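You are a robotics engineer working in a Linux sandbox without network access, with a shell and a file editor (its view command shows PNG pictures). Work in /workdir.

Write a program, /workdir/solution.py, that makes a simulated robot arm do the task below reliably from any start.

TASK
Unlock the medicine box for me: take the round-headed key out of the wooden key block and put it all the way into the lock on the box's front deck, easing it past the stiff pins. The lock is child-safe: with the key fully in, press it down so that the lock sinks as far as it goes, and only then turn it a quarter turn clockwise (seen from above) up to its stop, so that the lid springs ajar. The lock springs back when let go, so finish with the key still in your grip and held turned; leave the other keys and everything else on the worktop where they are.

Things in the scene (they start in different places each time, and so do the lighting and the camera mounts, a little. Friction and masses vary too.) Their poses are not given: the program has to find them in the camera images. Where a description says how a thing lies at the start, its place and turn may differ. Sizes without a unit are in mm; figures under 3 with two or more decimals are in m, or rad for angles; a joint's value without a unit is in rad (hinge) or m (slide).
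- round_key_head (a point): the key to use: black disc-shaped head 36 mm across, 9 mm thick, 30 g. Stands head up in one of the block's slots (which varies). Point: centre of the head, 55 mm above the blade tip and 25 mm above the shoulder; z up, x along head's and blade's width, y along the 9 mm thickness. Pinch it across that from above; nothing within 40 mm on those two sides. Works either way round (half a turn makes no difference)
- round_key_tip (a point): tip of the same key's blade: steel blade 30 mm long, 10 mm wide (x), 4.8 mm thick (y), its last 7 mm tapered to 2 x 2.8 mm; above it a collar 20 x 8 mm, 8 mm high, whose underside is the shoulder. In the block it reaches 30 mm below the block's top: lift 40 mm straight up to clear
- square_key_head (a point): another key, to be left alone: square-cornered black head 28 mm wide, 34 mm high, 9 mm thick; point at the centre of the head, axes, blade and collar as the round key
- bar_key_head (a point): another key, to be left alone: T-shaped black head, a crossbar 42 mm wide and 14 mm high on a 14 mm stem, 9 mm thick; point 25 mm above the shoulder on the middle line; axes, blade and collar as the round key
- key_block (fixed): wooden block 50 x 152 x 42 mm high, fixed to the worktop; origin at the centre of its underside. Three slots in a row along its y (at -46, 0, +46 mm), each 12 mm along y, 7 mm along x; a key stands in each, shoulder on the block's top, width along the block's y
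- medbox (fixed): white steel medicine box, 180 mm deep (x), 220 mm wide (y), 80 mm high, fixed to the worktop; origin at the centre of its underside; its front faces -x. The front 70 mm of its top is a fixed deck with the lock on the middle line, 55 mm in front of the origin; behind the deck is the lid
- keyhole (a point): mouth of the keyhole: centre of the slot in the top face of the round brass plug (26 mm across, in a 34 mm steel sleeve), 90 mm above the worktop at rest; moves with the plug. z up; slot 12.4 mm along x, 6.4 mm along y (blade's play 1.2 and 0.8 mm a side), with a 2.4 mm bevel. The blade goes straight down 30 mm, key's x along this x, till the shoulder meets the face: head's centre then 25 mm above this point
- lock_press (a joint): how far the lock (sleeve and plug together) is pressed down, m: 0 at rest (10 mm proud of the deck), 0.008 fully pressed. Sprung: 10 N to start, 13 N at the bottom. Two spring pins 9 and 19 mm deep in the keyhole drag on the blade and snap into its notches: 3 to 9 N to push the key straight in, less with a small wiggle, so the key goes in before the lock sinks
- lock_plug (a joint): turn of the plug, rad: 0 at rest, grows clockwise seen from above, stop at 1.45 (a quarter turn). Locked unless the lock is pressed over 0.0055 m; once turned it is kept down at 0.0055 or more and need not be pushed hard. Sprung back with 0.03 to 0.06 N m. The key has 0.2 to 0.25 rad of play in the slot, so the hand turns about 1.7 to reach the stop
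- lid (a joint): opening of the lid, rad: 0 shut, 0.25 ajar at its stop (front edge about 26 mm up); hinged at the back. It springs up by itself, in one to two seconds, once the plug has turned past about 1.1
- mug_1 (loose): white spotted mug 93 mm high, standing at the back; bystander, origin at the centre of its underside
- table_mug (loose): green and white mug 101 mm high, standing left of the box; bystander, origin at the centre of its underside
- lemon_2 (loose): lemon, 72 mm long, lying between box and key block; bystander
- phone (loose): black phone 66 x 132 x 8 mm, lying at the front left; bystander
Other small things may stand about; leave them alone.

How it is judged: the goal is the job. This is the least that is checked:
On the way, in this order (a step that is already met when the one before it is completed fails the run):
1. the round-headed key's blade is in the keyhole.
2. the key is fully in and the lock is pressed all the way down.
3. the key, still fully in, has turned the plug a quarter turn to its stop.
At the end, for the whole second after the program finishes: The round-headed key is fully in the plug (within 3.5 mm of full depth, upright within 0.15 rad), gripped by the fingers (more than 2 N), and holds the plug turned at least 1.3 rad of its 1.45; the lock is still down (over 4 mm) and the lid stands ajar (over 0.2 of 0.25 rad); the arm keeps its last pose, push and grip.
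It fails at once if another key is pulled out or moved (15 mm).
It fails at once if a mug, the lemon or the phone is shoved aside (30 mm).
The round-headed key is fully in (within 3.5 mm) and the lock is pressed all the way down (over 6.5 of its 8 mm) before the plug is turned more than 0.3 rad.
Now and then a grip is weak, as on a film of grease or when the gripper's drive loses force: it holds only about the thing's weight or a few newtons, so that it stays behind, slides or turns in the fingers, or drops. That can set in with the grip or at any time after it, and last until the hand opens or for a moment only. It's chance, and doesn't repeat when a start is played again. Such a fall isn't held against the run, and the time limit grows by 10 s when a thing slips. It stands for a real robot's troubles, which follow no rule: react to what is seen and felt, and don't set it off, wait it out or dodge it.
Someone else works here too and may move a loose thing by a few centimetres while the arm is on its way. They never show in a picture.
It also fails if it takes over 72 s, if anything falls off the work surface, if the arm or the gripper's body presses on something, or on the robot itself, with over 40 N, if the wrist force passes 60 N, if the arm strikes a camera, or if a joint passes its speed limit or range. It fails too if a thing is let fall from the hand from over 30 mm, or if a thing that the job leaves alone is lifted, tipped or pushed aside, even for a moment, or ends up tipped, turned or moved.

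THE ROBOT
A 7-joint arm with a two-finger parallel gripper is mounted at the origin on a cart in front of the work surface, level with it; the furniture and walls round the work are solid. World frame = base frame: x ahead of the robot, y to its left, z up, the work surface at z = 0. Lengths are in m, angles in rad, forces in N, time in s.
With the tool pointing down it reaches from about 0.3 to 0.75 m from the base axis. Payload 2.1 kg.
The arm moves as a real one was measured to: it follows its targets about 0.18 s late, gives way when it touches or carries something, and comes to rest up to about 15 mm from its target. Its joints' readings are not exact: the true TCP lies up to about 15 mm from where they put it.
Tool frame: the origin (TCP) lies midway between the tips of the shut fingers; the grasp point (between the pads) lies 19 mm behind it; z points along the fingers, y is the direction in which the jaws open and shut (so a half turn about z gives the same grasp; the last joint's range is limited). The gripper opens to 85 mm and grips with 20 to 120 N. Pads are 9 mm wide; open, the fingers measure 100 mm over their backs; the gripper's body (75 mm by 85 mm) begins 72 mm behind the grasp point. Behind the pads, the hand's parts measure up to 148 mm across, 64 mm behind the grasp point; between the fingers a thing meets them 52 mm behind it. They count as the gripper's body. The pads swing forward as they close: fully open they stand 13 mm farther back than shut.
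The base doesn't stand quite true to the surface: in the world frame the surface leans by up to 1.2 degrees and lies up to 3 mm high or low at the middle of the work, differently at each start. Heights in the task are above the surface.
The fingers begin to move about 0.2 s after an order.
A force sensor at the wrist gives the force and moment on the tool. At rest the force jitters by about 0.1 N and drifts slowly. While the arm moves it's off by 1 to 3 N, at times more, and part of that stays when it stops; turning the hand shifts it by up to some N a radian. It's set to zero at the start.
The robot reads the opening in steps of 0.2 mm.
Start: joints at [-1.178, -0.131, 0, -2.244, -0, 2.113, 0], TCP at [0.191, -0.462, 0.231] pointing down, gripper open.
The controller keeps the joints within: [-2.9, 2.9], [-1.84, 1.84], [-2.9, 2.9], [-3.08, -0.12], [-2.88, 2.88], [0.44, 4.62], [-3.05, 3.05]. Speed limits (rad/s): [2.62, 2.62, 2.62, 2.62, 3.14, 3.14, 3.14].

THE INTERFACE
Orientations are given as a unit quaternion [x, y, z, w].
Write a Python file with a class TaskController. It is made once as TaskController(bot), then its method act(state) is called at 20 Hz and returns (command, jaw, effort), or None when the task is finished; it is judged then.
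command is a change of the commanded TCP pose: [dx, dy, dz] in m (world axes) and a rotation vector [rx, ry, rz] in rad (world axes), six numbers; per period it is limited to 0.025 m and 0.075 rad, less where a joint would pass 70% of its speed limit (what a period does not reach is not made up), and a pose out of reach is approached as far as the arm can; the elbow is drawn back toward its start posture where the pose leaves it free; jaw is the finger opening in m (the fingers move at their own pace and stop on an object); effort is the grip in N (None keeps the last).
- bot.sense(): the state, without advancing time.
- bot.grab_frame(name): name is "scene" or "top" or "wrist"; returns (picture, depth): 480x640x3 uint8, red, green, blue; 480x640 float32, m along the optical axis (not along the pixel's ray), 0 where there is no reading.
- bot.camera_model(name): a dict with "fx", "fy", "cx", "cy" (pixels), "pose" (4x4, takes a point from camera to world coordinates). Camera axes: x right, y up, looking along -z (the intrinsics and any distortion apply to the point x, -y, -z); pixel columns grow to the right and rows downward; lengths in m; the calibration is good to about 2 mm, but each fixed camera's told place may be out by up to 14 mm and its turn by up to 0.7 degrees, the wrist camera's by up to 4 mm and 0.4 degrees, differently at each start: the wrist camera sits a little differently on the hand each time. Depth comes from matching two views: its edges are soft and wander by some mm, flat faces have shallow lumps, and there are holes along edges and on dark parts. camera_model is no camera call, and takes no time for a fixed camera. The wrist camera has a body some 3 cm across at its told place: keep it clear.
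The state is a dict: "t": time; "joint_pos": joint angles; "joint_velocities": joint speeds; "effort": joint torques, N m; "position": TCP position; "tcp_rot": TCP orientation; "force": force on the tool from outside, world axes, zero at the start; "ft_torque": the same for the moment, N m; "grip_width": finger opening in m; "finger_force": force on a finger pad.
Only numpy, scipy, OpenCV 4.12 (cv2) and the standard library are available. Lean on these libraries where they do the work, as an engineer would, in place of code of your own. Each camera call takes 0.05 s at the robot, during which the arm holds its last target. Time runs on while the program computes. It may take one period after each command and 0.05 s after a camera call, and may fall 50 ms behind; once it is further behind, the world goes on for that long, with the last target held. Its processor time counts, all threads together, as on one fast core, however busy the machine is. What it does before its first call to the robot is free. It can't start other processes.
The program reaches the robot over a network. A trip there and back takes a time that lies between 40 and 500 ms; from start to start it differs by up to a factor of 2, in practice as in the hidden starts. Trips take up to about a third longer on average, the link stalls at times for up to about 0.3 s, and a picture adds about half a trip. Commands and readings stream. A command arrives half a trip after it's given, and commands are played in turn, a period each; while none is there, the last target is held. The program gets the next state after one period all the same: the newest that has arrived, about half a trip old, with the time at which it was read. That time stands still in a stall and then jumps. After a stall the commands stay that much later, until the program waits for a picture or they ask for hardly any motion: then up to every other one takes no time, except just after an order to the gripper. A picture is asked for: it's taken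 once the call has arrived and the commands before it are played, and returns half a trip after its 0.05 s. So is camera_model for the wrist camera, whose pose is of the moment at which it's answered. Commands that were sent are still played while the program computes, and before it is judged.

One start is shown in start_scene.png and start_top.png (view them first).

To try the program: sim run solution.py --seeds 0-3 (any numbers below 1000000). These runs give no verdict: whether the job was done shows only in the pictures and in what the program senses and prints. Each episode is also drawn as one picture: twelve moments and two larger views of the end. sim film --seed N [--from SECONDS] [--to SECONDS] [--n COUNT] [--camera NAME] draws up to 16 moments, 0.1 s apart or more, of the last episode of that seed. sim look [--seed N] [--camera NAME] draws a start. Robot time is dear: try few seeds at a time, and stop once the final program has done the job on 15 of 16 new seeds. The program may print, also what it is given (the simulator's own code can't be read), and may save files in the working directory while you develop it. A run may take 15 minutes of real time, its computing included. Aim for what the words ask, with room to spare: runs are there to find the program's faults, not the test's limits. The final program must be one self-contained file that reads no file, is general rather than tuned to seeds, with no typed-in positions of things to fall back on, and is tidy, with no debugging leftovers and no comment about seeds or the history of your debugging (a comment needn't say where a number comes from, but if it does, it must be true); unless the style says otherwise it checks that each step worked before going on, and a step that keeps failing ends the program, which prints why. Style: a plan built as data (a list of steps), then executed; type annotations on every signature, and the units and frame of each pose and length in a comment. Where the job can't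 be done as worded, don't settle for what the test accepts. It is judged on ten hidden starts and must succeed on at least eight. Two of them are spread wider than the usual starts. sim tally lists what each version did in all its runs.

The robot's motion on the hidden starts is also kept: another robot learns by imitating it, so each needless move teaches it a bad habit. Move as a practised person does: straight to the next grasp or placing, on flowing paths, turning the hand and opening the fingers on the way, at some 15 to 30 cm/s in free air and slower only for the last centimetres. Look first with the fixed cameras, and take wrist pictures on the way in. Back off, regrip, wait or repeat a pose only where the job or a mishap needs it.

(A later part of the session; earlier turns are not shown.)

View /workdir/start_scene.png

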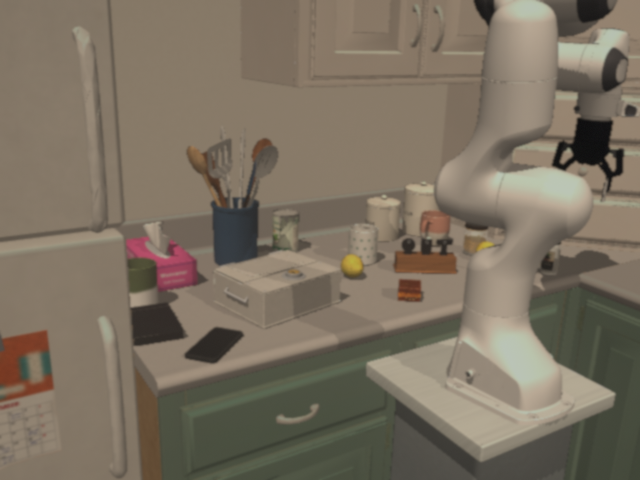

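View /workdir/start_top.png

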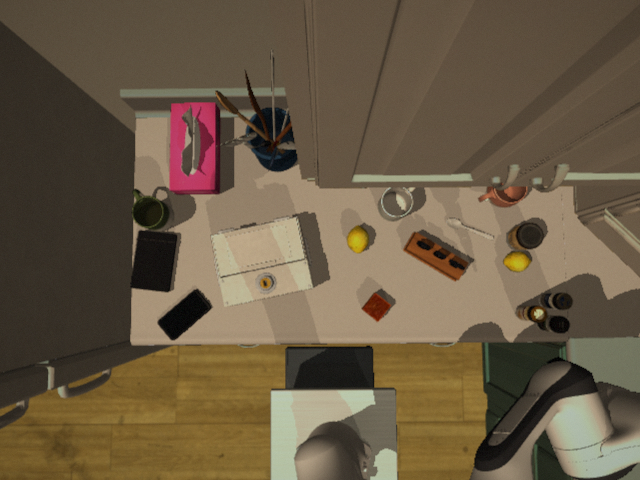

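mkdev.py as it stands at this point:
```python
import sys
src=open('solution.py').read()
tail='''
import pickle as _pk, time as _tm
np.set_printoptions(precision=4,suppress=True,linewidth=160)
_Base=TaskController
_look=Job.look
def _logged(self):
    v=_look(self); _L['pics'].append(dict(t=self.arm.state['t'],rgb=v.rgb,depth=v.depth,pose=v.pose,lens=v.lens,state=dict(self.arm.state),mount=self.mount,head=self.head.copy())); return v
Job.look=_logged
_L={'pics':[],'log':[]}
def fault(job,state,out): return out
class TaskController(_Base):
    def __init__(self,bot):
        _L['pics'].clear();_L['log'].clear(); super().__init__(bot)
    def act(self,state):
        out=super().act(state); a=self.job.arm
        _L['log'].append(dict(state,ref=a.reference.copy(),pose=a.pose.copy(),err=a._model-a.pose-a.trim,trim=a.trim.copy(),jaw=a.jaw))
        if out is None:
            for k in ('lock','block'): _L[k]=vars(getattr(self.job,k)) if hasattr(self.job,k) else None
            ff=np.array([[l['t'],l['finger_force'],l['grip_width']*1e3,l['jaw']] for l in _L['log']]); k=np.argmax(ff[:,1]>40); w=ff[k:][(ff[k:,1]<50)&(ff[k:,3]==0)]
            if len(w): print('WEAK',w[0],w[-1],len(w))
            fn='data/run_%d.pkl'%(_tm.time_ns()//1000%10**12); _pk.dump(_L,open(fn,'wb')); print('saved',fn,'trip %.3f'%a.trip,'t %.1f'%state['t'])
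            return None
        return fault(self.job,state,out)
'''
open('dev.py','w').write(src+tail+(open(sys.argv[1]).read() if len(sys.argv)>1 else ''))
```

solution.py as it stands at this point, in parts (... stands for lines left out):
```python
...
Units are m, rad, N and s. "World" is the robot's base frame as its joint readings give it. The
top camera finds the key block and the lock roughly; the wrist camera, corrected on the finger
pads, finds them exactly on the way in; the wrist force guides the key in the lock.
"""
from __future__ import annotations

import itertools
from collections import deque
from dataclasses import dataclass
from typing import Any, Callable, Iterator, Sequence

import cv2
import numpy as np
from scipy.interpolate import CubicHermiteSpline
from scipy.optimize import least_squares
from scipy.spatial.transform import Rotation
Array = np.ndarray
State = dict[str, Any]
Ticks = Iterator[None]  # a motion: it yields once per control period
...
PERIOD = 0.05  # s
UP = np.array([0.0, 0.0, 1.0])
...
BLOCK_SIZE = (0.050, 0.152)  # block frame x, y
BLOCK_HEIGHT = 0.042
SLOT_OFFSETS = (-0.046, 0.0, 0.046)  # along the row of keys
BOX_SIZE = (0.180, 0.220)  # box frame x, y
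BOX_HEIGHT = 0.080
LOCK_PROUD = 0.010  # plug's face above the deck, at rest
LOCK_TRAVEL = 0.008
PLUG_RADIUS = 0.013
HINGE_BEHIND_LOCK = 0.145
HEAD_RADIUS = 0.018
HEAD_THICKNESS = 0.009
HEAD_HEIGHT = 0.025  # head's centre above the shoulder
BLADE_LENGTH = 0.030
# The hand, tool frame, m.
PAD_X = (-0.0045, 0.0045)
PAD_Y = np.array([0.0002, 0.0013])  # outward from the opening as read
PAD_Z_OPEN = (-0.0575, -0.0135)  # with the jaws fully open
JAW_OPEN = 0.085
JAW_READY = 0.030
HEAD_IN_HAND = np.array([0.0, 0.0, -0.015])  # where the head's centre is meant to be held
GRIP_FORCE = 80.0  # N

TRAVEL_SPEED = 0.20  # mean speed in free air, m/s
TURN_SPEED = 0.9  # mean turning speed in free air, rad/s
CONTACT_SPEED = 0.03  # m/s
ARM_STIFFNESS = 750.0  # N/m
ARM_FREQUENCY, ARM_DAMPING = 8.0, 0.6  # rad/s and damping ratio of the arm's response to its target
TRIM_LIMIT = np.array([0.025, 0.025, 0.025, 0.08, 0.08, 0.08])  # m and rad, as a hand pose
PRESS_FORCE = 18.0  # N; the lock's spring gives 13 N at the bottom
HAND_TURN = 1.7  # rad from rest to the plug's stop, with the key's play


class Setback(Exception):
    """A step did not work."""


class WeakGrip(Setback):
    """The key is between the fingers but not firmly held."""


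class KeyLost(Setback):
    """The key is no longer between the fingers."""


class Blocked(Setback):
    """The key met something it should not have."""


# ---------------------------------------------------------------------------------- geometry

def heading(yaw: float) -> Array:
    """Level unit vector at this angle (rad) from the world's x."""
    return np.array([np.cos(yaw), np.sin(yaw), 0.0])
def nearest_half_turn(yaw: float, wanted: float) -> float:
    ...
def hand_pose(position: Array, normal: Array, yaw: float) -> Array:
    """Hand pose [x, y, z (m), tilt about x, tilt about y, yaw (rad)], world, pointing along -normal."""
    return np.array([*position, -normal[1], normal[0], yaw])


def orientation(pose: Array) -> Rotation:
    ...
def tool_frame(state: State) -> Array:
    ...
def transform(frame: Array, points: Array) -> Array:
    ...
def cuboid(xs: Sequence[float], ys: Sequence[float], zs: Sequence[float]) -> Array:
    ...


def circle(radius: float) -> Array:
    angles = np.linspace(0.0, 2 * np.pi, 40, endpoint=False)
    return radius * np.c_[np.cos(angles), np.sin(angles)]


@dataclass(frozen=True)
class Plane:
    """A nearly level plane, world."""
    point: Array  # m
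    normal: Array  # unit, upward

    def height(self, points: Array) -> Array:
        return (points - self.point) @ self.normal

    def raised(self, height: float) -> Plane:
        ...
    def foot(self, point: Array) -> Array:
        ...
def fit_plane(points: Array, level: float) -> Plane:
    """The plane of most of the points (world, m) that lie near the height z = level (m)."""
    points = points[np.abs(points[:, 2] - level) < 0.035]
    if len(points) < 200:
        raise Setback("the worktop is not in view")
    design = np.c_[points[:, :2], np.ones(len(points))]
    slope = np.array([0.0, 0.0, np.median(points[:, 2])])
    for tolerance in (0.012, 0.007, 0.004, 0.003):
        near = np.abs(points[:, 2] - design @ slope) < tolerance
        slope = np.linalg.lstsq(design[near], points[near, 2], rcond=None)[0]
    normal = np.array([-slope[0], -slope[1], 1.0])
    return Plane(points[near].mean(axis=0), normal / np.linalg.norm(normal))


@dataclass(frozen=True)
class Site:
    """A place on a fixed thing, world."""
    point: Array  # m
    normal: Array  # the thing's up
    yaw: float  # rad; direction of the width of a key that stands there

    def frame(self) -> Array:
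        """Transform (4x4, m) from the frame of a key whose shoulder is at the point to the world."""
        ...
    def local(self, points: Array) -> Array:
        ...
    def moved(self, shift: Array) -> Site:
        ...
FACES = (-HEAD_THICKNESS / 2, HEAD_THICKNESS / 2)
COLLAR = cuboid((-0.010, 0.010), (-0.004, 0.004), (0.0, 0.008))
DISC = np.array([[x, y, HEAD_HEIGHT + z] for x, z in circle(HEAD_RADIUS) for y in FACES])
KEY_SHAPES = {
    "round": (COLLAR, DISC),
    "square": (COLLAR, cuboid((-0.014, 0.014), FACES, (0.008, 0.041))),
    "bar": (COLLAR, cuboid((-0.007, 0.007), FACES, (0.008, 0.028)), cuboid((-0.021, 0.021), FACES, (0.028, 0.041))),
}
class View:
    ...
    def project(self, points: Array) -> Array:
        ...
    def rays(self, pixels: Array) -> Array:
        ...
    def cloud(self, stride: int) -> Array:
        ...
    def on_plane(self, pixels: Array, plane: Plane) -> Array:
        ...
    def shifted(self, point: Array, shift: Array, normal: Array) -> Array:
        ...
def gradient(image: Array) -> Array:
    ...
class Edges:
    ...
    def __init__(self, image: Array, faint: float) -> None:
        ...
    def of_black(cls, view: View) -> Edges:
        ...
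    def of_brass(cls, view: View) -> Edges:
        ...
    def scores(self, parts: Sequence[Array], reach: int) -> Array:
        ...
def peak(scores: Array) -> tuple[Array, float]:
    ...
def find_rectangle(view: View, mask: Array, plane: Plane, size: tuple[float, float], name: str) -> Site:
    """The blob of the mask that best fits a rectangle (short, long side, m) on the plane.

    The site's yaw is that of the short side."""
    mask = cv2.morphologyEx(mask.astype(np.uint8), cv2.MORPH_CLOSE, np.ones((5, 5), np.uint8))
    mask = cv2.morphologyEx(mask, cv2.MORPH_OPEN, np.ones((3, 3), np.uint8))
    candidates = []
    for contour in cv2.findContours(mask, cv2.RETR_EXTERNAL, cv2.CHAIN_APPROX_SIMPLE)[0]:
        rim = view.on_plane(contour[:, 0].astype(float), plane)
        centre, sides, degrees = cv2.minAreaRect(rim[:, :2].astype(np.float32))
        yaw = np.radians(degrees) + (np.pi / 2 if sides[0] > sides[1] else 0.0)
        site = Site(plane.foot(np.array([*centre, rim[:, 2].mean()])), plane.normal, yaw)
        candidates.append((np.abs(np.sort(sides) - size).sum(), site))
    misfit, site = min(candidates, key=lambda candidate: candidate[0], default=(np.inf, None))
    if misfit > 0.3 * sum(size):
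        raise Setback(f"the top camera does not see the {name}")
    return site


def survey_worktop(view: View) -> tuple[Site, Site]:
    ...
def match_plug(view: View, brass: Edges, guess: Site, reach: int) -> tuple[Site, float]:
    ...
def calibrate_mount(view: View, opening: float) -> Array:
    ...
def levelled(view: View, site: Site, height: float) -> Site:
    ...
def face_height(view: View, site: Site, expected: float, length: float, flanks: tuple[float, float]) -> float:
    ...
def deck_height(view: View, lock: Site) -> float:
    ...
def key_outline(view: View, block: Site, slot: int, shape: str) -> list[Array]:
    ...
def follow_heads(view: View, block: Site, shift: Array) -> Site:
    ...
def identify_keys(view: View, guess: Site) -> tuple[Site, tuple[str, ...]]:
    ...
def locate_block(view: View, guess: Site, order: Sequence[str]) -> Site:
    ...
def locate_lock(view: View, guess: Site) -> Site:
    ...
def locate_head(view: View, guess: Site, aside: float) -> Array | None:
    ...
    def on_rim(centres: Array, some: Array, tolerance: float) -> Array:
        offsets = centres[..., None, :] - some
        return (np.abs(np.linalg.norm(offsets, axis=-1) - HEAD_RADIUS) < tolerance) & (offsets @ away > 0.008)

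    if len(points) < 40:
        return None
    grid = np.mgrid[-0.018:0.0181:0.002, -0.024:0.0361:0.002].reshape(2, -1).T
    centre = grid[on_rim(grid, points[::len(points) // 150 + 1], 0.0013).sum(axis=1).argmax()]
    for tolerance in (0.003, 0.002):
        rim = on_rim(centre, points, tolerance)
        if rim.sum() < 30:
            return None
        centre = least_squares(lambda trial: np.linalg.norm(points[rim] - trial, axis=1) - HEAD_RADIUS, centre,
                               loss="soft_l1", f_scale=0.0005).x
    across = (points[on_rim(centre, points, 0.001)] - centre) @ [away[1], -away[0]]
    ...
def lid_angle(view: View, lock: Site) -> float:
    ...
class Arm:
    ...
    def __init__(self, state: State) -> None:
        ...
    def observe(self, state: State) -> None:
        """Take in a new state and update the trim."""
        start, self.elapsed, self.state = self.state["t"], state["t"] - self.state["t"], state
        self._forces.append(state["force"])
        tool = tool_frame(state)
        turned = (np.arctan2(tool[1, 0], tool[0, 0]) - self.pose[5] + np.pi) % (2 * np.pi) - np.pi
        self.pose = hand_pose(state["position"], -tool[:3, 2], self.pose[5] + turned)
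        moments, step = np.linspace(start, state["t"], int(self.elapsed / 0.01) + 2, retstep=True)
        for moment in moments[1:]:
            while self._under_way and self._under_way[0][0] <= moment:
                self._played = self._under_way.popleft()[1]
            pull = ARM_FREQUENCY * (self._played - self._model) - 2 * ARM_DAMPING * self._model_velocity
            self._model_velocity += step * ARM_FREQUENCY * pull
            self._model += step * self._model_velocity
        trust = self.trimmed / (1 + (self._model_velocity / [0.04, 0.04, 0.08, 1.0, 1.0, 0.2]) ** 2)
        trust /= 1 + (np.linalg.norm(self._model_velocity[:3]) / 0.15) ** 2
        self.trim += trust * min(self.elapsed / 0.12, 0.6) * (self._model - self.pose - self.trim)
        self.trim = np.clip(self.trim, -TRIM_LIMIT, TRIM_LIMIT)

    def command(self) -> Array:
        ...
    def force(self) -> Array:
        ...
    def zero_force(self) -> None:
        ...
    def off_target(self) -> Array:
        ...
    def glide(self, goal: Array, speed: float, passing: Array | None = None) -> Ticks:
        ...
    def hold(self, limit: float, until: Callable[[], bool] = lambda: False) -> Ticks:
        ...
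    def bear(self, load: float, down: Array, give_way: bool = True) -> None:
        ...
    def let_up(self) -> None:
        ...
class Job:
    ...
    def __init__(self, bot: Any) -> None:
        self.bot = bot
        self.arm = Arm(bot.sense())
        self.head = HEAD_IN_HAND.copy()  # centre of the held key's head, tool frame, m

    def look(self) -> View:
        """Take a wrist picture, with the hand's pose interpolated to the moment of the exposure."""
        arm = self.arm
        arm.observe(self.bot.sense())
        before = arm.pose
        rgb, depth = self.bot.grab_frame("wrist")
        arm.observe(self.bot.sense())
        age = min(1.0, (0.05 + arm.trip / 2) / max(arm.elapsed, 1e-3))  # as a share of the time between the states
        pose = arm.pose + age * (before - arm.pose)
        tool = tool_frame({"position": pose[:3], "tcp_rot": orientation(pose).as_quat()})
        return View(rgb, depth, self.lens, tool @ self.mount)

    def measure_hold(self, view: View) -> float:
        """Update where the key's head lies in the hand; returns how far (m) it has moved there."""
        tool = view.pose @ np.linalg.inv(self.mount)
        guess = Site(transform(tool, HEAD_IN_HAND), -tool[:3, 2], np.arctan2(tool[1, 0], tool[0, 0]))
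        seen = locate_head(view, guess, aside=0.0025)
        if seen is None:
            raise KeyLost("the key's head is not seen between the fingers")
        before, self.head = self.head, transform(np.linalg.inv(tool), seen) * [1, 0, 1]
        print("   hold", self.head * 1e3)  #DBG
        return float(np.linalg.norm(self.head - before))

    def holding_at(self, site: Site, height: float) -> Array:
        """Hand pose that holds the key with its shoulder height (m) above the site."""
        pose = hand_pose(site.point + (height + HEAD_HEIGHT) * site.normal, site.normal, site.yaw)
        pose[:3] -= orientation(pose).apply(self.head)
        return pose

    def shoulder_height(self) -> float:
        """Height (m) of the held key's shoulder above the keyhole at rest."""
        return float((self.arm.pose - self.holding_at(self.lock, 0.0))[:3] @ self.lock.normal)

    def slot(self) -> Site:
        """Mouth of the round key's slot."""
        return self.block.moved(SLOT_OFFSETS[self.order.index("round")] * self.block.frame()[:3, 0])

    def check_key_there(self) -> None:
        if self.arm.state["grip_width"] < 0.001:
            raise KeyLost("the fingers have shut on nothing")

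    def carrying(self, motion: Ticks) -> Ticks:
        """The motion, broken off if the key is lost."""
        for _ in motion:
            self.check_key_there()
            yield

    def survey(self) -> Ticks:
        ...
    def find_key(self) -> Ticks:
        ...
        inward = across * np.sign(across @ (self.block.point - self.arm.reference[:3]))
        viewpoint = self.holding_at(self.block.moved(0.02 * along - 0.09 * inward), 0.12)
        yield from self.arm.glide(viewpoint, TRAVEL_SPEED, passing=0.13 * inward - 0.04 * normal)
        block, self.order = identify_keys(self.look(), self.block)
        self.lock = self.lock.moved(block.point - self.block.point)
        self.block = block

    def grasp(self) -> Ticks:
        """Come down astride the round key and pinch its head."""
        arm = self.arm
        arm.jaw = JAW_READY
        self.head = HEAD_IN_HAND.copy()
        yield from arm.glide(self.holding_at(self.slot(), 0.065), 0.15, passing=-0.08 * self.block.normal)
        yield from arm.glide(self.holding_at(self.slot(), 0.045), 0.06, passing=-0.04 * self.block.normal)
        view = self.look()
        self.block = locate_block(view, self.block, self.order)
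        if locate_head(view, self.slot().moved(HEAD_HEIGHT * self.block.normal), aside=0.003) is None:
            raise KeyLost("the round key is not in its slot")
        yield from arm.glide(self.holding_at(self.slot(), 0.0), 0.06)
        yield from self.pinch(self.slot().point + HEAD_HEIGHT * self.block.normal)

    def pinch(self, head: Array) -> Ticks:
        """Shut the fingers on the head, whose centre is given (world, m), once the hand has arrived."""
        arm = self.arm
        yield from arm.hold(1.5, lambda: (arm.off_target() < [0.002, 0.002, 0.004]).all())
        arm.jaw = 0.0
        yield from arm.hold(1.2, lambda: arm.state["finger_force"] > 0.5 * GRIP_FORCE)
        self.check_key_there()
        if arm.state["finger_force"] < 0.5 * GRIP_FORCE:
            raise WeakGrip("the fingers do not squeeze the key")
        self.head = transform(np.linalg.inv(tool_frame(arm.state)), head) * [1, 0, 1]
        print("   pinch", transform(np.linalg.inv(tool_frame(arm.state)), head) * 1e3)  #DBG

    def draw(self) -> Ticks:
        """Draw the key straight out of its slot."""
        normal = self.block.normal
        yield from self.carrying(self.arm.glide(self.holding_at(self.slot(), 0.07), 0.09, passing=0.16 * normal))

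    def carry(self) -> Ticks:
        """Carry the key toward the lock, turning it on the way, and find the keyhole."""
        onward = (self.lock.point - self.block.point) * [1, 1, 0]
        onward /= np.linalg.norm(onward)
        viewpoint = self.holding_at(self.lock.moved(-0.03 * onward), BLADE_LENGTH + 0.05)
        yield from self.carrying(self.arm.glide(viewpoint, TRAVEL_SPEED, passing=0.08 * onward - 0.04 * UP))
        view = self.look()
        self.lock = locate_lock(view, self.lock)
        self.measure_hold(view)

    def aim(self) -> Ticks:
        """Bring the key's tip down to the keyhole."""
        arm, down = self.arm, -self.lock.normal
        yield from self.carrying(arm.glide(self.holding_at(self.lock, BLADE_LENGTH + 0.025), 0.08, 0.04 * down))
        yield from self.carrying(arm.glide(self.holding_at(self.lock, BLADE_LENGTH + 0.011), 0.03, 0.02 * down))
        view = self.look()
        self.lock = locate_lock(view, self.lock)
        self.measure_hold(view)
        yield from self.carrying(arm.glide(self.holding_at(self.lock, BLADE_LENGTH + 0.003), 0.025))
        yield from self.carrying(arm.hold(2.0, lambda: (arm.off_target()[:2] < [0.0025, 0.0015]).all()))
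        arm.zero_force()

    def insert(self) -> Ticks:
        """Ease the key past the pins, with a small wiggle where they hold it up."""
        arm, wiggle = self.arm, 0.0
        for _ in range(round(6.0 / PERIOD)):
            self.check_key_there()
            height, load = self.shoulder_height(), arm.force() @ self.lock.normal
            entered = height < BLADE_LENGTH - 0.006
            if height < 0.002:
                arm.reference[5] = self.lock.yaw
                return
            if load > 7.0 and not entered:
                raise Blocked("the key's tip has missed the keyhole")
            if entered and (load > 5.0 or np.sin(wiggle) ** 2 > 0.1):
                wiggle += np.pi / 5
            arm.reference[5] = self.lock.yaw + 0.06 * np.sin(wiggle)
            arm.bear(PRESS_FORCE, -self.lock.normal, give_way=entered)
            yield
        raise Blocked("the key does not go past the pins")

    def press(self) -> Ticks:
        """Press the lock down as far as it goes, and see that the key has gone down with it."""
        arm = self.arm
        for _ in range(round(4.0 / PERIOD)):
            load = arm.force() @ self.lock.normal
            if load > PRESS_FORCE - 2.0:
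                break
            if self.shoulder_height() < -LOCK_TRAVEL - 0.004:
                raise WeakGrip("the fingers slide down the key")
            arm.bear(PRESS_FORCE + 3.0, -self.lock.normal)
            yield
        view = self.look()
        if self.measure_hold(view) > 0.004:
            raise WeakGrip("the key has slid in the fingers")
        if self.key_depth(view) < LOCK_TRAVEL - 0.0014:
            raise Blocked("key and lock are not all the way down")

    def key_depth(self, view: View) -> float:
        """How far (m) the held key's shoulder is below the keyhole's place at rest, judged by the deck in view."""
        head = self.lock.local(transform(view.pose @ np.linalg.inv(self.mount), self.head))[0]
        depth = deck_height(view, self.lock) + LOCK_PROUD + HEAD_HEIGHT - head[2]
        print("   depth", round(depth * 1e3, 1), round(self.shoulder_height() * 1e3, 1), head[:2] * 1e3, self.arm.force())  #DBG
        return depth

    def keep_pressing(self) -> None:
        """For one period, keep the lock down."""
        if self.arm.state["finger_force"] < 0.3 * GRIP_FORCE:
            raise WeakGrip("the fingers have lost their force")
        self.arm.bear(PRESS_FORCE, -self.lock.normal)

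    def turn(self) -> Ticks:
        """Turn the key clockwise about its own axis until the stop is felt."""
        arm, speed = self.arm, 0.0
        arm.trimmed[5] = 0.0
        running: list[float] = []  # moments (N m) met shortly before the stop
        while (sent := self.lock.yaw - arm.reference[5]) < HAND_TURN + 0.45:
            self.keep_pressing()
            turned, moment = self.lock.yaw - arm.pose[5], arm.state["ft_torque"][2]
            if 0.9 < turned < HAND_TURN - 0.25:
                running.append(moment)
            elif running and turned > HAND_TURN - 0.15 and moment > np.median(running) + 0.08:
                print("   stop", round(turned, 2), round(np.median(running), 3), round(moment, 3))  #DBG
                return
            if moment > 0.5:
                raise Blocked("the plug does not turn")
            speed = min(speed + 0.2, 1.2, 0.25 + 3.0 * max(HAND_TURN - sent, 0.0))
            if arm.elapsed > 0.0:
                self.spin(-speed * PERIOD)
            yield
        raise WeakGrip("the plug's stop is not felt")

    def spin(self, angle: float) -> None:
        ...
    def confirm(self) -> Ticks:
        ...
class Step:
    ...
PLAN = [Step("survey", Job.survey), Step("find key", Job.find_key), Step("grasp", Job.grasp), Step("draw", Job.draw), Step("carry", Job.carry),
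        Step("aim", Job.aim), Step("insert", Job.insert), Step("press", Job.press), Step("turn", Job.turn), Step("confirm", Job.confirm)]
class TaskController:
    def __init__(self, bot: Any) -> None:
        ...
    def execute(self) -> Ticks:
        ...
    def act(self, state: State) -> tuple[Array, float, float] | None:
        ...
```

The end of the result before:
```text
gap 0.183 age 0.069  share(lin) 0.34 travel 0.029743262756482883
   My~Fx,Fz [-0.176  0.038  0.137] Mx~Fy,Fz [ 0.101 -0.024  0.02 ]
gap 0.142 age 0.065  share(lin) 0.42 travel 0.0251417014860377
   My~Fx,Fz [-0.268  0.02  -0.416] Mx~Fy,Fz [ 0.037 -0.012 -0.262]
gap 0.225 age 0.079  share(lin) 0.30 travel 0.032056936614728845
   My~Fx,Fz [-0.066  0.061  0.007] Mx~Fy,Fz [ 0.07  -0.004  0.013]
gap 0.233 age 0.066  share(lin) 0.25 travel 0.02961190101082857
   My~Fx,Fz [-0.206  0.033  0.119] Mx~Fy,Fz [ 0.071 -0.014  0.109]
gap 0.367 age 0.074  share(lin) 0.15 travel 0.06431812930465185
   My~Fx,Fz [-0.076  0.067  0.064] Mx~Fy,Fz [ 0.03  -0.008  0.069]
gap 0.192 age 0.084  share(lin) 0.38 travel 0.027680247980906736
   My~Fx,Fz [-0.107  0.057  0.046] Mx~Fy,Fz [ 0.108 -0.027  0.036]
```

```bash
cd /workdir; python3 - <<'E'
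s=open('solution.py').read()
def rep(a,b,n=1):
    global s
    assert s.count(a)>=1,a
    s=s.replace(a,b)
def between(a,b,new):
    global s
    i=s.index(a); j=s.index(b,i) if b else len(s); s=s[:i]+new+s[j:]
rep("GRIP_FORCE = 80.0","GRIP_FORCE = 100.0")
rep('''class Blocked(Setback):
    """The key met something it should not have."""
''','''class Missed(Setback):
    """The key's tip has not gone into the keyhole."""
''')
rep('''        centre = least_squares(lambda trial: np.linalg.norm(points[rim] - trial, axis=1) - HEAD_RADIUS, centre,
                               loss="soft_l1", f_scale=0.0005).x
''','''        centre = centre + least_squares(lambda step: np.linalg.norm(points[rim] - centre - step, axis=1) - HEAD_RADIUS,
                                        np.zeros(2), loss="soft_l1", f_scale=0.0005).x
''')
rep("(0.05 + arm.trip / 2) / max","(0.035 + arm.trip / 2) / max")
rep("[0.04, 0.04, 0.08, 1.0, 1.0, 0.2]","[0.04, 0.04, 0.03, 1.0, 1.0, 0.2]")
rep('''        self.head = HEAD_IN_HAND.copy()  # centre of the held key's head, tool frame, m
''','''        self.head = HEAD_IN_HAND.copy()  # centre of the held key's head, tool frame, m
        self.lean = 0.0  # how far the held key's blade is taken to point toward the tool's x, rad
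        self.misses = 0  # of the keyhole, with this grip
''')
between("    def measure_hold","    def shoulder_height",'''    def head_between_fingers(self, view: View, aside: float) -> Array:
        """Centre (world, m) of the key's head, sought up to aside (m) from the middle of the jaws."""
        tool = view.pose @ np.linalg.inv(self.mount)
        guess = Site(transform(tool, HEAD_IN_HAND), -tool[:3, 2], np.arctan2(tool[1, 0], tool[0, 0]))
        head = locate_head(view, guess, aside)
        if head is None:
            raise KeyLost("the key's head is not seen between the fingers")
        return head

    def measure_hold(self, view: View) -> None:
        """Update where the key's head lies in the hand."""
        head = self.head_between_fingers(view, aside=0.0025)
        self.head = transform(self.mount @ np.linalg.inv(view.pose), head) * [1, 0, 1]
        print("   hold", self.head * 1e3)  #DBG

    def holding_at(self, site: Site, height: float) -> Array:
        """Hand pose that holds the key upright with its shoulder height (m) above the site."""
        back = np.cos(self.lean) * site.normal + np.sin(self.lean) * heading(site.yaw)
        pose = hand_pose(site.point + (height + HEAD_HEIGHT) * site.normal, back, site.yaw)
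        pose[:3] -= orientation(pose).apply(self.head)
        return pose

''')
between("    def shoulder_height","    def slot",'''    def shoulder_height(self, site: Site) -> float:
        """Height (m) of the held key's shoulder above the site."""
        return float((self.arm.pose - self.holding_at(site, 0.0))[:3] @ site.normal)

''')
rep("self.shoulder_height()","self.shoulder_height(self.lock)")
rep('''    def carrying(self''','''    def check_squeeze(self) -> None:
        self.check_key_there()
        if self.arm.state["finger_force"] < 0.5 * GRIP_FORCE:
            raise WeakGrip("the fingers have lost their force")

    def carrying(self''')
between("    def grasp(self)","    def carry(self)",'''    def grasp(self) -> Ticks:
        """Come down astride the round key and pinch its head."""
        arm, down = self.arm, -self.block.normal
        self.open_hand()
        yield from arm.glide(self.holding_at(self.slot(), 0.065), 0.15, passing=0.08 * down)
        yield from arm.glide(self.holding_at(self.slot(), 0.045), 0.06, passing=0.04 * down)
        view = self.look()
        self.block = locate_block(view, self.block, self.order)
        head = locate_head(view, self.slot().moved(HEAD_HEIGHT * self.block.normal), aside=0.003)
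        if head is None:
            raise KeyLost("the round key is not in its slot")
        yield from self.pinch(head, self.slot())

    def open_hand(self) -> None:
        self.arm.jaw = JAW_READY
        self.head, self.lean, self.misses = HEAD_IN_HAND.copy(), 0.0, 0

    def pinch(self, head: Array, hole: Site) -> Ticks:
        """Pinch the key that stands in a hole with its head's centre here (world, m), and set it upright."""
        arm = self.arm
        along, _, up = hole.local(head)[0]
        height = max(up - HEAD_HEIGHT, 0.0)
        tipped = np.arctan2(along - np.clip(along, -0.0015, 0.0015), up + 0.004) if height > 0.005 else 0.0
        axis = np.cos(tipped) * hole.normal + np.sin(tipped) * heading(hole.yaw)
        head = transform(hole.frame(), np.array([along, 0.0, up]))
        arm.trimmed[2] = 0.0
        yield from arm.glide(self.holding_at(Site(head, axis, hole.yaw), -HEAD_HEIGHT), 0.06)
        yield from arm.hold(0.15)
        yield from arm.hold(1.5, lambda: (arm.off_target() < [0.003, 0.003, 0.007]).all())
        arm.zero_force()
        arm.jaw = 0.0
        yield from arm.hold(1.2, lambda: arm.state["finger_force"] > 0.5 * GRIP_FORCE)
        arm.trimmed[2] = 1.0
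        self.check_squeeze()
        self.head = transform(np.linalg.inv(tool_frame(arm.state)), head) * [1, 0, 1]
        print("   pinch", transform(np.linalg.inv(tool_frame(arm.state)), head) * 1e3, round(height * 1e3, 1), round(tipped, 2))  #DBG
        if tipped:
            yield from arm.glide(self.holding_at(hole, height), CONTACT_SPEED)

    def draw(self) -> Ticks:
        """Draw the key straight out of its slot."""
        arm, slot = self.arm, self.slot()
        for _ in self.carrying(arm.glide(self.holding_at(slot, 0.07), 0.09, passing=0.16 * slot.normal)):
            if (arm.reference - self.holding_at(slot, 0.0))[2] < 0.025:
                self.check_squeeze()
            yield

''')
rep("[0.0025, 0.0015]","[0.003, 0.0018]")
between("    def insert(self)","    def key_depth",'''    def insert(self) -> Ticks:
        """Ease the key past the pins, with a small wiggle where they hold it up."""
        arm, wiggle = self.arm, 0.0
        for _ in range(round(5.0 / PERIOD)):
            self.check_key_there()
            height, load = self.shoulder_height(self.lock), arm.force() @ self.lock.normal
            entered = height < BLADE_LENGTH - 0.006
            if height < 0.002:
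                arm.reference[5] = self.lock.yaw
                return
            if height > 0.012 and load > (13.0 if entered else 7.0):
                raise Missed("the key's tip has missed the keyhole")
            if entered and (load > 4.0 or np.sin(wiggle) ** 2 > 0.1):
                wiggle += np.pi / 5
            arm.reference[5] = self.lock.yaw + 0.06 * np.sin(wiggle)
            arm.bear(PRESS_FORCE, -self.lock.normal, give_way=entered)
            yield
        raise Setback("the key does not go past the pins")

    def press(self) -> Ticks:
        """Press the lock down as far as it goes, and see that the key has gone down with it."""
        arm = self.arm
        if self.lean:
            raise WeakGrip("the key sits askew in the fingers")
        for _ in range(round(4.0 / PERIOD)):
            self.check_squeeze()
            height, load = self.shoulder_height(self.lock), arm.force() @ self.lock.normal
            if load > PRESS_FORCE - 2.0:
                break
            if height < (-0.005 if load < 5.0 else -LOCK_TRAVEL - 0.006):
                raise WeakGrip("the fingers slide down the key")
            arm.bear(PRESS_FORCE + 3.0, -self.lock.normal)
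            yield
        view = self.look()
        self.measure_hold(view)
        if self.head[2] < 0.0015 - HEAD_HEIGHT:
            raise WeakGrip("the fingers have slid down to the lock")
        if self.key_depth(view) < LOCK_TRAVEL - 0.001:
            raise Setback("key and lock are not all the way down")

''')
between("    def keep_pressing","    def turn(self)",'''    def keep_pressing(self) -> None:
        """For one period, keep the lock down."""
        self.check_squeeze()
        self.arm.bear(PRESS_FORCE, -self.lock.normal)

''')
rep("raise Blocked(","raise Setback(")
between("\n\n@dataclass(frozen=True)\nclass Step",None,'''
    # The steps below are taken only after a mishap.

    def regrip(self, hole: Site) -> Ticks:
        """Take the load off the key that stands in a hole, let go of it and pinch it afresh."""
        arm = self.arm
        for _ in range(round(3.0 / PERIOD)):
            if arm.force() @ hole.normal < 2.5:
                break
            arm.bear(-3.0, -hole.normal)
            yield
        arm.let_up()
        self.open_hand()
        yield from arm.hold(1.0, lambda: arm.state["grip_width"] > JAW_READY - 0.002)
        yield from arm.hold(0.15)
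        yield from self.pinch(self.head_between_fingers(self.look(), aside=0.010), hole)

    def regrip_in_block(self) -> Ticks:
        """Lower the key back into its slot and take it again."""
        arm, slot = self.arm, self.slot()
        arm.velocity = np.zeros(6)
        for _ in itertools.chain(arm.glide(self.holding_at(slot, 0.001), 0.05), arm.hold(0.3)):
            if arm.force() @ slot.normal > 5.0:
                break
            yield
        yield from self.regrip(slot)

    def regrip_in_lock(self) -> Ticks:
        """Turn the key back to rest if it was turned, and take it again."""
        arm = self.arm
        turned = self.lock.yaw - arm.reference[5] > 0.1
        while (remaining := self.lock.yaw - arm.reference[5]) > 1e-6:
            self.spin(min(remaining, 1.2 * PERIOD))
            arm.bear(3.0, -self.lock.normal)
            yield
        yield from arm.hold(0.5 if turned else 0.0, lambda: self.lock.yaw - arm.pose[5] < 0.1)
        yield from self.regrip(self.lock)

    def back_off(self) -> Ticks:
        """Lift the tip off the lock. The key may have swung in the fingers, unseen: try the next lean."""
        self.lean = LEANS[self.misses % len(LEANS)] * (1 if self.head[0] < 0 else -1)
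        self.misses += 1
        arm = self.arm
        arm.let_up()
        arm.trim[2] = 0.0
        rise = BLADE_LENGTH + 0.012 - self.shoulder_height(self.lock)
        yield from self.carrying(arm.glide(arm.reference + np.r_[rise * self.lock.normal, 0.0, 0.0, 0.0], 0.05))


@dataclass(frozen=True)
class Step:
    """A step of the plan: what to do, which step follows, and which one follows each kind of setback."""
    name: str
    run: Callable[[Job], Ticks]
    then: str | None
    remedies: dict[type[Setback], str]
    tries: int = 4


IN_LOCK = {Setback: "regrip in lock"}
PLAN = [
    Step("survey", Job.survey, "find key", {Setback: "survey"}),
    Step("find key", Job.find_key, "grasp", {Setback: "find key"}),
    Step("grasp", Job.grasp, "draw", {WeakGrip: "regrip in block", Setback: "grasp"}),
    Step("draw", Job.draw, "carry", {WeakGrip: "regrip in block", KeyLost: "grasp"}),
    Step("carry", Job.carry, "aim", {KeyLost: None, Setback: "carry"}),
    Step("aim", Job.aim, "insert", {KeyLost: "regrip in lock", Setback: "aim"}),
    Step("insert", Job.insert, "press", {Missed: "back off", **IN_LOCK}, tries=7),
    Step("press", Job.press, "turn", IN_LOCK),
    Step("turn", Job.turn, "confirm", IN_LOCK),
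    Step("confirm", Job.confirm, None, IN_LOCK),
    Step("regrip in block", Job.regrip_in_block, "draw", {WeakGrip: "regrip in block", Setback: "grasp"}),
    Step("regrip in lock", Job.regrip_in_lock, "insert", {KeyLost: None, **IN_LOCK}),
    Step("back off", Job.back_off, "aim", {}),
]


class TaskController:
    """Executes the plan, one control period per call of act."""

    def __init__(self, bot: Any) -> None:
        self.job = Job(bot)
        self.ticks = self.execute(PLAN)

    def execute(self, plan: Sequence[Step]) -> Ticks:
        steps = {step.name: step for step in plan}
        failures: Counter[str] = Counter()
        name: str | None = plan[0].name
        while name is not None:
            step = steps[name]
            try:
                print(step.name, self.job.arm.state["t"])  #DBG
                yield from step.run(self.job)
                name = step.then
            except Setback as setback:
                failures[step.name] += 1
                name = next((remedy for kind, remedy in step.remedies.items() if isinstance(setback, kind)), None)
                if name is None or failures[step.name] >= step.tries:
                    print(f"Giving up at '{step.name}': {setback}.")
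                    return
                print(f"Setback at '{step.name}': {setback}; going on with '{name}'.")
        print("Done: the key is held at its stop and the lid is ajar.")

    def act(self, state: State) -> tuple[Array, float, float] | None:
        arm = self.job.arm
        arm.observe(state)
        for _ in self.ticks:
            return arm.command(), arm.jaw, GRIP_FORCE
        return None
''')
rep("from collections import deque","from collections import Counter, deque")
rep("HAND_TURN = 1.7 ","LEANS = (0.2, -0.2, 0.4, -0.4, 0.0)  # rad; each moves the key's tip by less than the keyhole's bevel catches\nHAND_TURN = 1.7 ")
rep('''    return np.array([*position, -normal[1], normal[0], yaw])''','''    tilt = np.array([-normal[1], normal[0]]) / np.sinc(np.arccos(min(normal[2], 1.0)) / np.pi)
    return np.array([*position, *tilt, yaw])''')
open('solution.py','w').write(s)
s=open('mkdev.py').read()
s=s.replace("ff[:,1]>40","ff[:,1]>60").replace("ff[k:,1]<50","ff[k:,1]<60").replace("            fn='data","            _L['end']={n:(self.job.bot.grab_frame(n),self.job.bot.camera_model(n)) for n in ('top','scene')} if _L.get('fail') else None\n            fn='data")
s=s.replace("def fault(job","""import builtins as _b
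def print(*a):
    if str(a[0]).startswith('Giving'): _L['fail']=1
    _b.print(*a)
def fault(job""")
open('mkdev.py','w').write(s)
E
python3 mkdev.py; sim run dev.py --seeds 6-15 > o.txt; grep -v "rim\|drawn\|printed" o.txt | tr -s ' ' | awk '/^seed/{printf "\n"} {printf "%s |", $0}'
```

```text

seed 6: ran (17.62 s, 0.07 s of it while the program computed) | peaks (forces smoothed over 0.04 s; joint_speed as a share of its limit): {'wrist_N': 24.14, 'joint_speed': 0.38} | survey 0.0 | find key 0.5833 | keys ('square', 'bar', 'round') 0.68 [0.51 0.6 0.68] | grasp 1.775 | row 0.55 [-3.0205 -0.415 0.5784] | pinch [ -1.4502 1.1663 -19.8416] 0.0 0.0 | draw 4.675 | carry 5.425 | lock 0.7 [4.9282 9.8123 2.3637] | hold [ -3.3443 0. -19.772 ] | aim 8.1 | lock 0.58 [0.0223 0.8601 1.3325] | hold [ -3.2918 0. -19.8063] | insert 9.7 | press 11.45 | hold [ -3.3024 0. -19.897 ] | depth 8.7 -8.9 [-1.607 0.966] [-6.2872 -0.8042 21.2119] | turn 12.7333 | stop 1.77 0.095 0.215 | confirm 15.4833 | hold [ -3.2935 -0. -19.8004] | depth 8.6 -8.9 [-1.1331 0.2736] [-0.7028 -1.0068 17.5063] | lid 0.247 [-0.3763 0.4308 0.338 ] 1.88 | Done: the key is held at its stop and the lid is ajar. | saved data/run_214789353598.pkl trip 0.092 t 15.9 |
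seed 7: ran (16.22 s, 0.12 s of it while the program computed) | peaks (forces smoothed over 0.04 s; joint_speed as a share of its limit): {'wrist_N': 22.77, 'joint_speed': 0.38} | survey 0.0 | find key 0.4333 | keys ('round', 'bar', 'square') 0.62 [0.49 0.56 0.62] | grasp 2.1917 | row 0.38 [-0.3136 1.5546 2.5567] | pinch [ -0.8859 0.628 -16.4157] 0.0 0.0 | draw 4.95 | carry 5.75 | lock 0.73 [ 2.671 12.3884 1.2873] | hold [ -2.7073 -0. -17.2951] | aim 7.6417 | lock 0.57 [0.1006 1.3012 0.9124] | hold [ -2.6315 0. -17.2726] | insert 9.2333 | press 10.5917 | hold [ -2.598 0. -17.362] | depth 8.5 -8.5 [-2.0569 0.4547] [-5.294 -1.6988 18.1924] | turn 12.0417 | stop 1.76 0.094 0.189 | confirm 14.35 | hold [ -2.5823 -0. -17.2219] | depth 8.2 -8.6 [-1.6117 -0.1713] [-0.5339 -1.2587 17.6107] | lid 0.223 [-0.1096 0.2081 0.2446] 1.82 | Done: the key is held at its stop and the lid is ajar. | saved data/run_214787621312.pkl trip 0.058 t 14.7 |
seed 8: ran (23.52 s, 0.06 s of it while the program computed) | peaks (forces smoothed over 0.04 s; joint_speed as a share of its limit): {'wrist_N': 24.98, 'joint_speed': 0.39} | survey 0.0 | find key 0.5 | keys ('bar', 'round', 'square') 0.66 [0.51 0.61 0.66] | grasp 2.0333 | row 0.3 [-3.3507 -1.3773 2.1417] | pinch [ -0.762 0.1372 -26.0313] 0.0 0.0 | draw 6.4167 | carry 7.1167 | lock 0.7 [-2.4877 9.718 0.4118] | hold [ -3.7548 -0. -24.3031] | aim 8.9833 | lock 0.56 [-0.7234 0.9872 0.6324] | hold [ -3.9147 -0. -24.3761] | insert 11.275 | press 12.8667 | hold [ -3.9571 -0. -24.4566] | Setback at 'press': the fingers have slid down to the lock; going on with 'regrip in lock'. | regrip in lock 14.0583 | pinch [ 1.4615 -0.2811 -21.6428] 0.0 0.0 | insert 17.4167 | press 17.4167 | hold [ 1.509 0. -21.8726] | depth 8.6 -8.8 [-2.2835 0.3754] [-5.3954 -2.5977 18.6919] | turn 19.2667 | stop 1.75 0.07 0.178 | confirm 21.6167 | hold [ 1.8359 0. -21.8785] | depth 8.2 -9.1 [-1.0719 0.3123] [-0.1279 -0.6835 18.2245] | lid 0.229 [-0.2509 -0.2517 0.2621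] 1.81 | Done: the key is held at its stop and the lid is ajar. | WEAK [16.9583 0. 30.096 0. ] [17.3667 0. 14.136 0. ] 9 | saved data/run_214807840895.pkl trip 0.075 t 22.0 |
seed 9: ran (17.52 s, 0.12 s of it while the program computed) | peaks (forces smoothed over 0.04 s; joint_speed as a share of its limit): {'wrist_N': 21.91, 'joint_speed': 0.45} | survey 0.0 | find key 0.4667 | keys ('bar', 'square', 'round') 0.51 [0.41 0.48 0.52] | grasp 1.5 | row 0.47 [-0.1029 1.3181 0.3582] | pinch [ -1.1717 1.5254 -19.3336] 0.0 0.0 | draw 4.3167 | carry 5.0667 | lock 0.65 [ 1.989 11.2396 0.0498] | hold [ -2.487 0. -19.1447] | aim 8.3917 | lock 0.57 [-0.7962 -0.8362 0.9337] | hold [ -2.6522 0. -19.2044] | insert 10.35 | press 11.75 | hold [ -2.4284 0. -19.3286] | depth 8.7 -9.1 [-1.9662 -0.3893] [-4.5235 -1.9771 20.0875] | turn 13.1083 | stop 1.77 0.083 0.191 | confirm 15.6 | hold [ -2.3545 0. -19.3051] | depth 8.6 -8.9 [-0.6691 -0.3008] [-1.6333 -1.3613 17.4455] | lid 0.252 [-0.3836 0.4945 0.28 ] 1.84 | Done: the key is held at its stop and the lid is ajar. | saved data/run_214794002965.pkl trip 0.067 t 16.0 |
seed 10: ran (22.11 s, 0.13 s of it while the program computed) | peaks (forces smoothed over 0.04 s; joint_speed as a share of its limit): {'wrist_N': 19.18, 'joint_speed': 0.38} | survey 0.0 | find key 0.45 | keys ('bar', 'square', 'round') 0.6 [0.45 0.52 0.6 ] | grasp 2.3167 | row 0.43 [-1.4919 2.4267 -1.2862] | pinch [ -0.4042 0.8571 -17.1164] 0.0 0.0 | draw 5.075 | Setback at 'draw': the fingers have lost their force; going on with 'regrip in block'. | regrip in block 5.325 | pinch [ -0.4798 0.9705 -15.9562] 0.0 0.0 | draw 7.9667 | Setback at 'draw': the fingers have lost their force; going on with 'regrip in block'. | regrip in block 8.2667 | pinch [ 0.0778 0.0778 -15.0442] 0.0 0.0 | draw 10.5167 | carry 11.3167 | lock 0.74 [ 0.4111 4.0851 -2.9263] | hold [ 0.4254 0. -15.2581] | aim 13.3167 | lock 0.61 [-1.5896 5.9267 0.4056] | hold [ 0.3388 -0. -15.2139] | insert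 15.1167 | press 16.4667 | hold [ 0.4068 -0. -15.2919] | depth 8.7 -9.3 [-1.1925 0.4925] [-5.4086 -1.6929 18.5392] | turn 17.475 | stop 1.74 0.079 0.163 | confirm 19.675 | hold [ 0.5843 0. -15.2532] | depth 8.9 -9.4 [-0.5839 0.383 ] [ 0.0508 -1.014 18.3364] | lid 0.211 [-0.2712 -0.0674 0.2585] 1.8 | hold [ 0.4389 0. -15.3123] | depth 8.8 -9.4 [-0.5611 0.5238] [ 0.0805 -0.806 18.0149] | lid 0.243 [-0.2545 -0.0956 0.26 ] 1.8 | Done: the key is held at its stop and the lid is ajar. | WEAK [ 5.325 31.8011 7.98 0. ] [10.4583 0. 11.628 0. ] 43 | saved data/run_214839259266.pkl trip 0.058 t 20.6 |
seed 11: ran (20.12 s, 0.1 s of it while the program computed) | peaks (forces smoothed over 0.04 s; joint_speed as a share of its limit): {'wrist_N': 19.15, 'joint_speed': 0.38} | survey 0.0 | find key 0.425 | keys ('round', 'square', 'bar') 0.65 [0.54 0.54 0.65] | grasp 1.7 | row 0.45 [-0.5522 2.4708 1.292 ] | pinch [ 0.2741 -1.0523 -21.9799] 0.0 0.0 | draw 5.325 | Setback at 'draw': the fingers have lost their force; going on with 'regrip in block'. | regrip in block 5.575 | pinch [ 0.8491 -1.9686 -14.0116] 0.0 0.0 | draw 8.2333 | carry 9.0333 | lock 0.67 [ 2.1092 10.5478 0.7722] | hold [ 1.2306 0. -7.5323] | aim 10.9 | lock 0.59 [-0.3481 -0.066 0.3585] | hold [ 1.2283 0. -7.418 ] | insert 12.6417 | press 14.1333 | hold [ 0.9552 0. -7.3777] | depth 8.7 -8.7 [-1.8332 0.3466] [-5.4936 -0.3893 18.514 ] | turn 15.3167 | stop 1.73 0.061 0.142 | confirm 17.525 | hold [ 1.4563 0. -7.5731] | depth 7.9 -8.6 [-1.8407 -1.096 ] [-0.8215 -0.6963 18.01 ] | lid 0.22 [-0.4735 0.2104 0.2377] 1.8 | hold [ 1.3729 0. -7.639 ] | depth 7.9 -8.5 [-1.8129 -0.9959] [-0.6433 -0.5888 18.2309] | lid 0.251 [-0.5104 0.2084 0.2287] 1.8 | Done: the key is held at its stop and the lid is ajar. | WEAK [ 5.575 32.1821 8.208 0. ] [9.4333 1.7069 8.892 0. ] 27 | saved data/run_214842096542.pkl trip 0.075 t 18.5 |
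seed 12: ran (17.37 s, 0.06 s of it while the program computed) | peaks (forces smoothed over 0.04 s; joint_speed as a share of its limit): {'wrist_N': 22.39, 'joint_speed': 0.37} | survey 0.0 | find key 0.4917 | keys ('bar', 'square', 'round') 0.7 [0.53 0.6 0.7 ] | grasp 2.2667 | row 0.54 [-1.1216 2.4563 0.6395] | pinch [ -0.5782 1.3245 -21.0993] 0.0 0.0 | draw 5.0583 | carry 5.8083 | lock 0.73 [-0.5568 12.0274 -2.4937] | hold [ -1.5614 -0. -20.5972] | aim 8.1333 | lock 0.62 [-1.1467 0.9893 0.7656] | hold [ -1.7332 -0. -20.543 ] | insert 10.1 | press 11.5083 | hold [ -1.7299 0. -20.6594] | depth 8.5 -8.7 [-2.121 0.2427] [-5.3015 -1.4025 17.724 ] | turn 12.5833 | stop 1.7 0.062 0.145 | confirm 14.825 | hold [ -1.6713 0. -20.6674] | depth 8.6 -8.8 [-1.2672 -0.0914] [-1.6804 -0.833 17.3532] | lid 0.213 [-0.3624 0.3683 0.2691] 1.78 | hold [ -1.6609 0. -20.7055] | depth 8.6 -8.7 [-1.3174 -0.1359] [-1.329 -0.734 17.4292] | lid 0.245 [-0.3553 0.2543 0.2302] 1.79 | Done: the key is held at its stop and the lid is ajar. | saved data/run_214833434124.pkl trip 0.083 t 15.8 |
seed 13: ran (17.36 s, 0.06 s of it while the program computed) | peaks (forces smoothed over 0.04 s; joint_speed as a share of its limit): {'wrist_N': 20.76, 'joint_speed': 0.44} | survey 0.0 | find key 0.425 | keys ('square', 'round', 'bar') 0.61 [0.52 0.52 0.61] | grasp 2.2667 | row 0.56 [-1.3257 1.9109 -0.7829] | pinch [ -0.1542 0.1884 -17.3129] 0.0 0.0 | draw 4.95 | carry 5.75 | lock 0.7 [-2.5863 9.9287 -3.0421] | hold [ -0.9998 0. -17.3544] | aim 8.4 | lock 0.59 [-0.3983 0.9347 1.2117] | hold [ -0.7387 0. -17.3412] | insert 10.2417 | press 11.7417 | hold [ -1.0344 0. -17.3116] | depth 8.7 -8.8 [-1.5427 0.2912] [-4.8159 -2.1313 18.1659] | turn 12.8167 | stop 1.76 0.059 0.159 | confirm 15.425 | hold [ -0.6902 0. -17.3896] | depth 8.4 -8.8 [-0.3276 -1.1258] [ 0.4745 0.2261 18.179 ] | lid 0.245 [-0.0289 -0.1807 0.2601] 1.83 | Done: the key is held at its stop and the lid is ajar. | saved data/run_214849515649.pkl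 trip 0.061 t 15.8 |
seed 14: ran (16.52 s, 0.07 s of it while the program computed) | peaks (forces smoothed over 0.04 s; joint_speed as a share of its limit): {'wrist_N': 21.46, 'joint_speed': 0.38} | survey 0.0 | find key 0.45 | keys ('square', 'bar', 'round') 0.55 [0.42 0.47 0.55] | grasp 2.1917 | row 0.39 [-0.9405 3.0357 -0.9114] | pinch [ -0.0654 1.4034 -18.4837] 0.0 0.0 | draw 4.95 | carry 5.7083 | lock 0.69 [3.7779 8.309 0.1348] | hold [ -1.2147 -0. -18.6276] | aim 7.9667 | lock 0.58 [-0.8225 1.6992 0.4265] | hold [ -1.3204 -0. -18.5477] | insert 9.85 | press 11.25 | hold [ -1.4538 -0. -18.6416] | depth 8.5 -8.6 [-1.49 0.8118] [-5.6234 -1.0752 17.8484] | turn 12.275 | stop 1.76 0.078 0.197 | confirm 14.625 | hold [ -1.1942 -0. -18.5427] | depth 8.9 -8.9 [-0.8685 0.4576] [ 0.5821 0.5874 16.7441] | lid 0.232 [ 0.1655 -0.2319 0.2831] 1.82 | Done: the key is held at its stop and the lid is ajar. | saved data/run_214874067406.pkl trip 0.067 t 15.0 |
seed 15: ran (17.27 s, 0.11 s of it while the program computed) | peaks (forces smoothed over 0.04 s; joint_speed as a share of its limit): {'wrist_N': 24.02, 'joint_speed': 0.38} | survey 0.0 | find key 0.5417 | keys ('square', 'bar', 'round') 0.63 [0.49 0.56 0.64] | grasp 1.9 | row 0.5 [-1.6145 2.4425 0.4712] | pinch [ -1.5071 1.1115 -20.495 ] 0.0 0.0 | draw 4.85 | carry 5.5917 | lock 0.62 [ 4.1069 9.0845 -2.6385] | hold [ -3.1678 0. -19.6812] | aim 7.8333 | lock 0.54 [-0.8603 3.0334 2.4203] | hold [ -3.4048 0. -19.6923] | insert 9.4667 | press 11.125 | hold [ -3.4171 -0. -19.8328] | depth 8.4 -9.0 [-2.0208 1.5248] [-5.9625 -0.3394 20.3573] | turn 12.375 | stop 1.75 0.095 0.197 | confirm 14.7167 | hold [ -3.3622 0. -19.6634] | depth 8.3 -9.1 [-1.61 -0.2011] [-0.3832 0.1178 16.54 ] | lid 0.217 [0.1622 0.1189 0.3181] 1.82 | hold [ -3.2207 0. -19.6731] | depth 8.2 -9.1 [-1.7284 -0.425 ] [-0.1552 -0.0962 16.755 ] | lid 0.235 [0.1853 0.0592 0.2589] 1.83 | Done: the key is held at its stop and the lid is ajar. | saved data/run_214884065261.pkl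 trip 0.092 t 15.7 |10 run |
```

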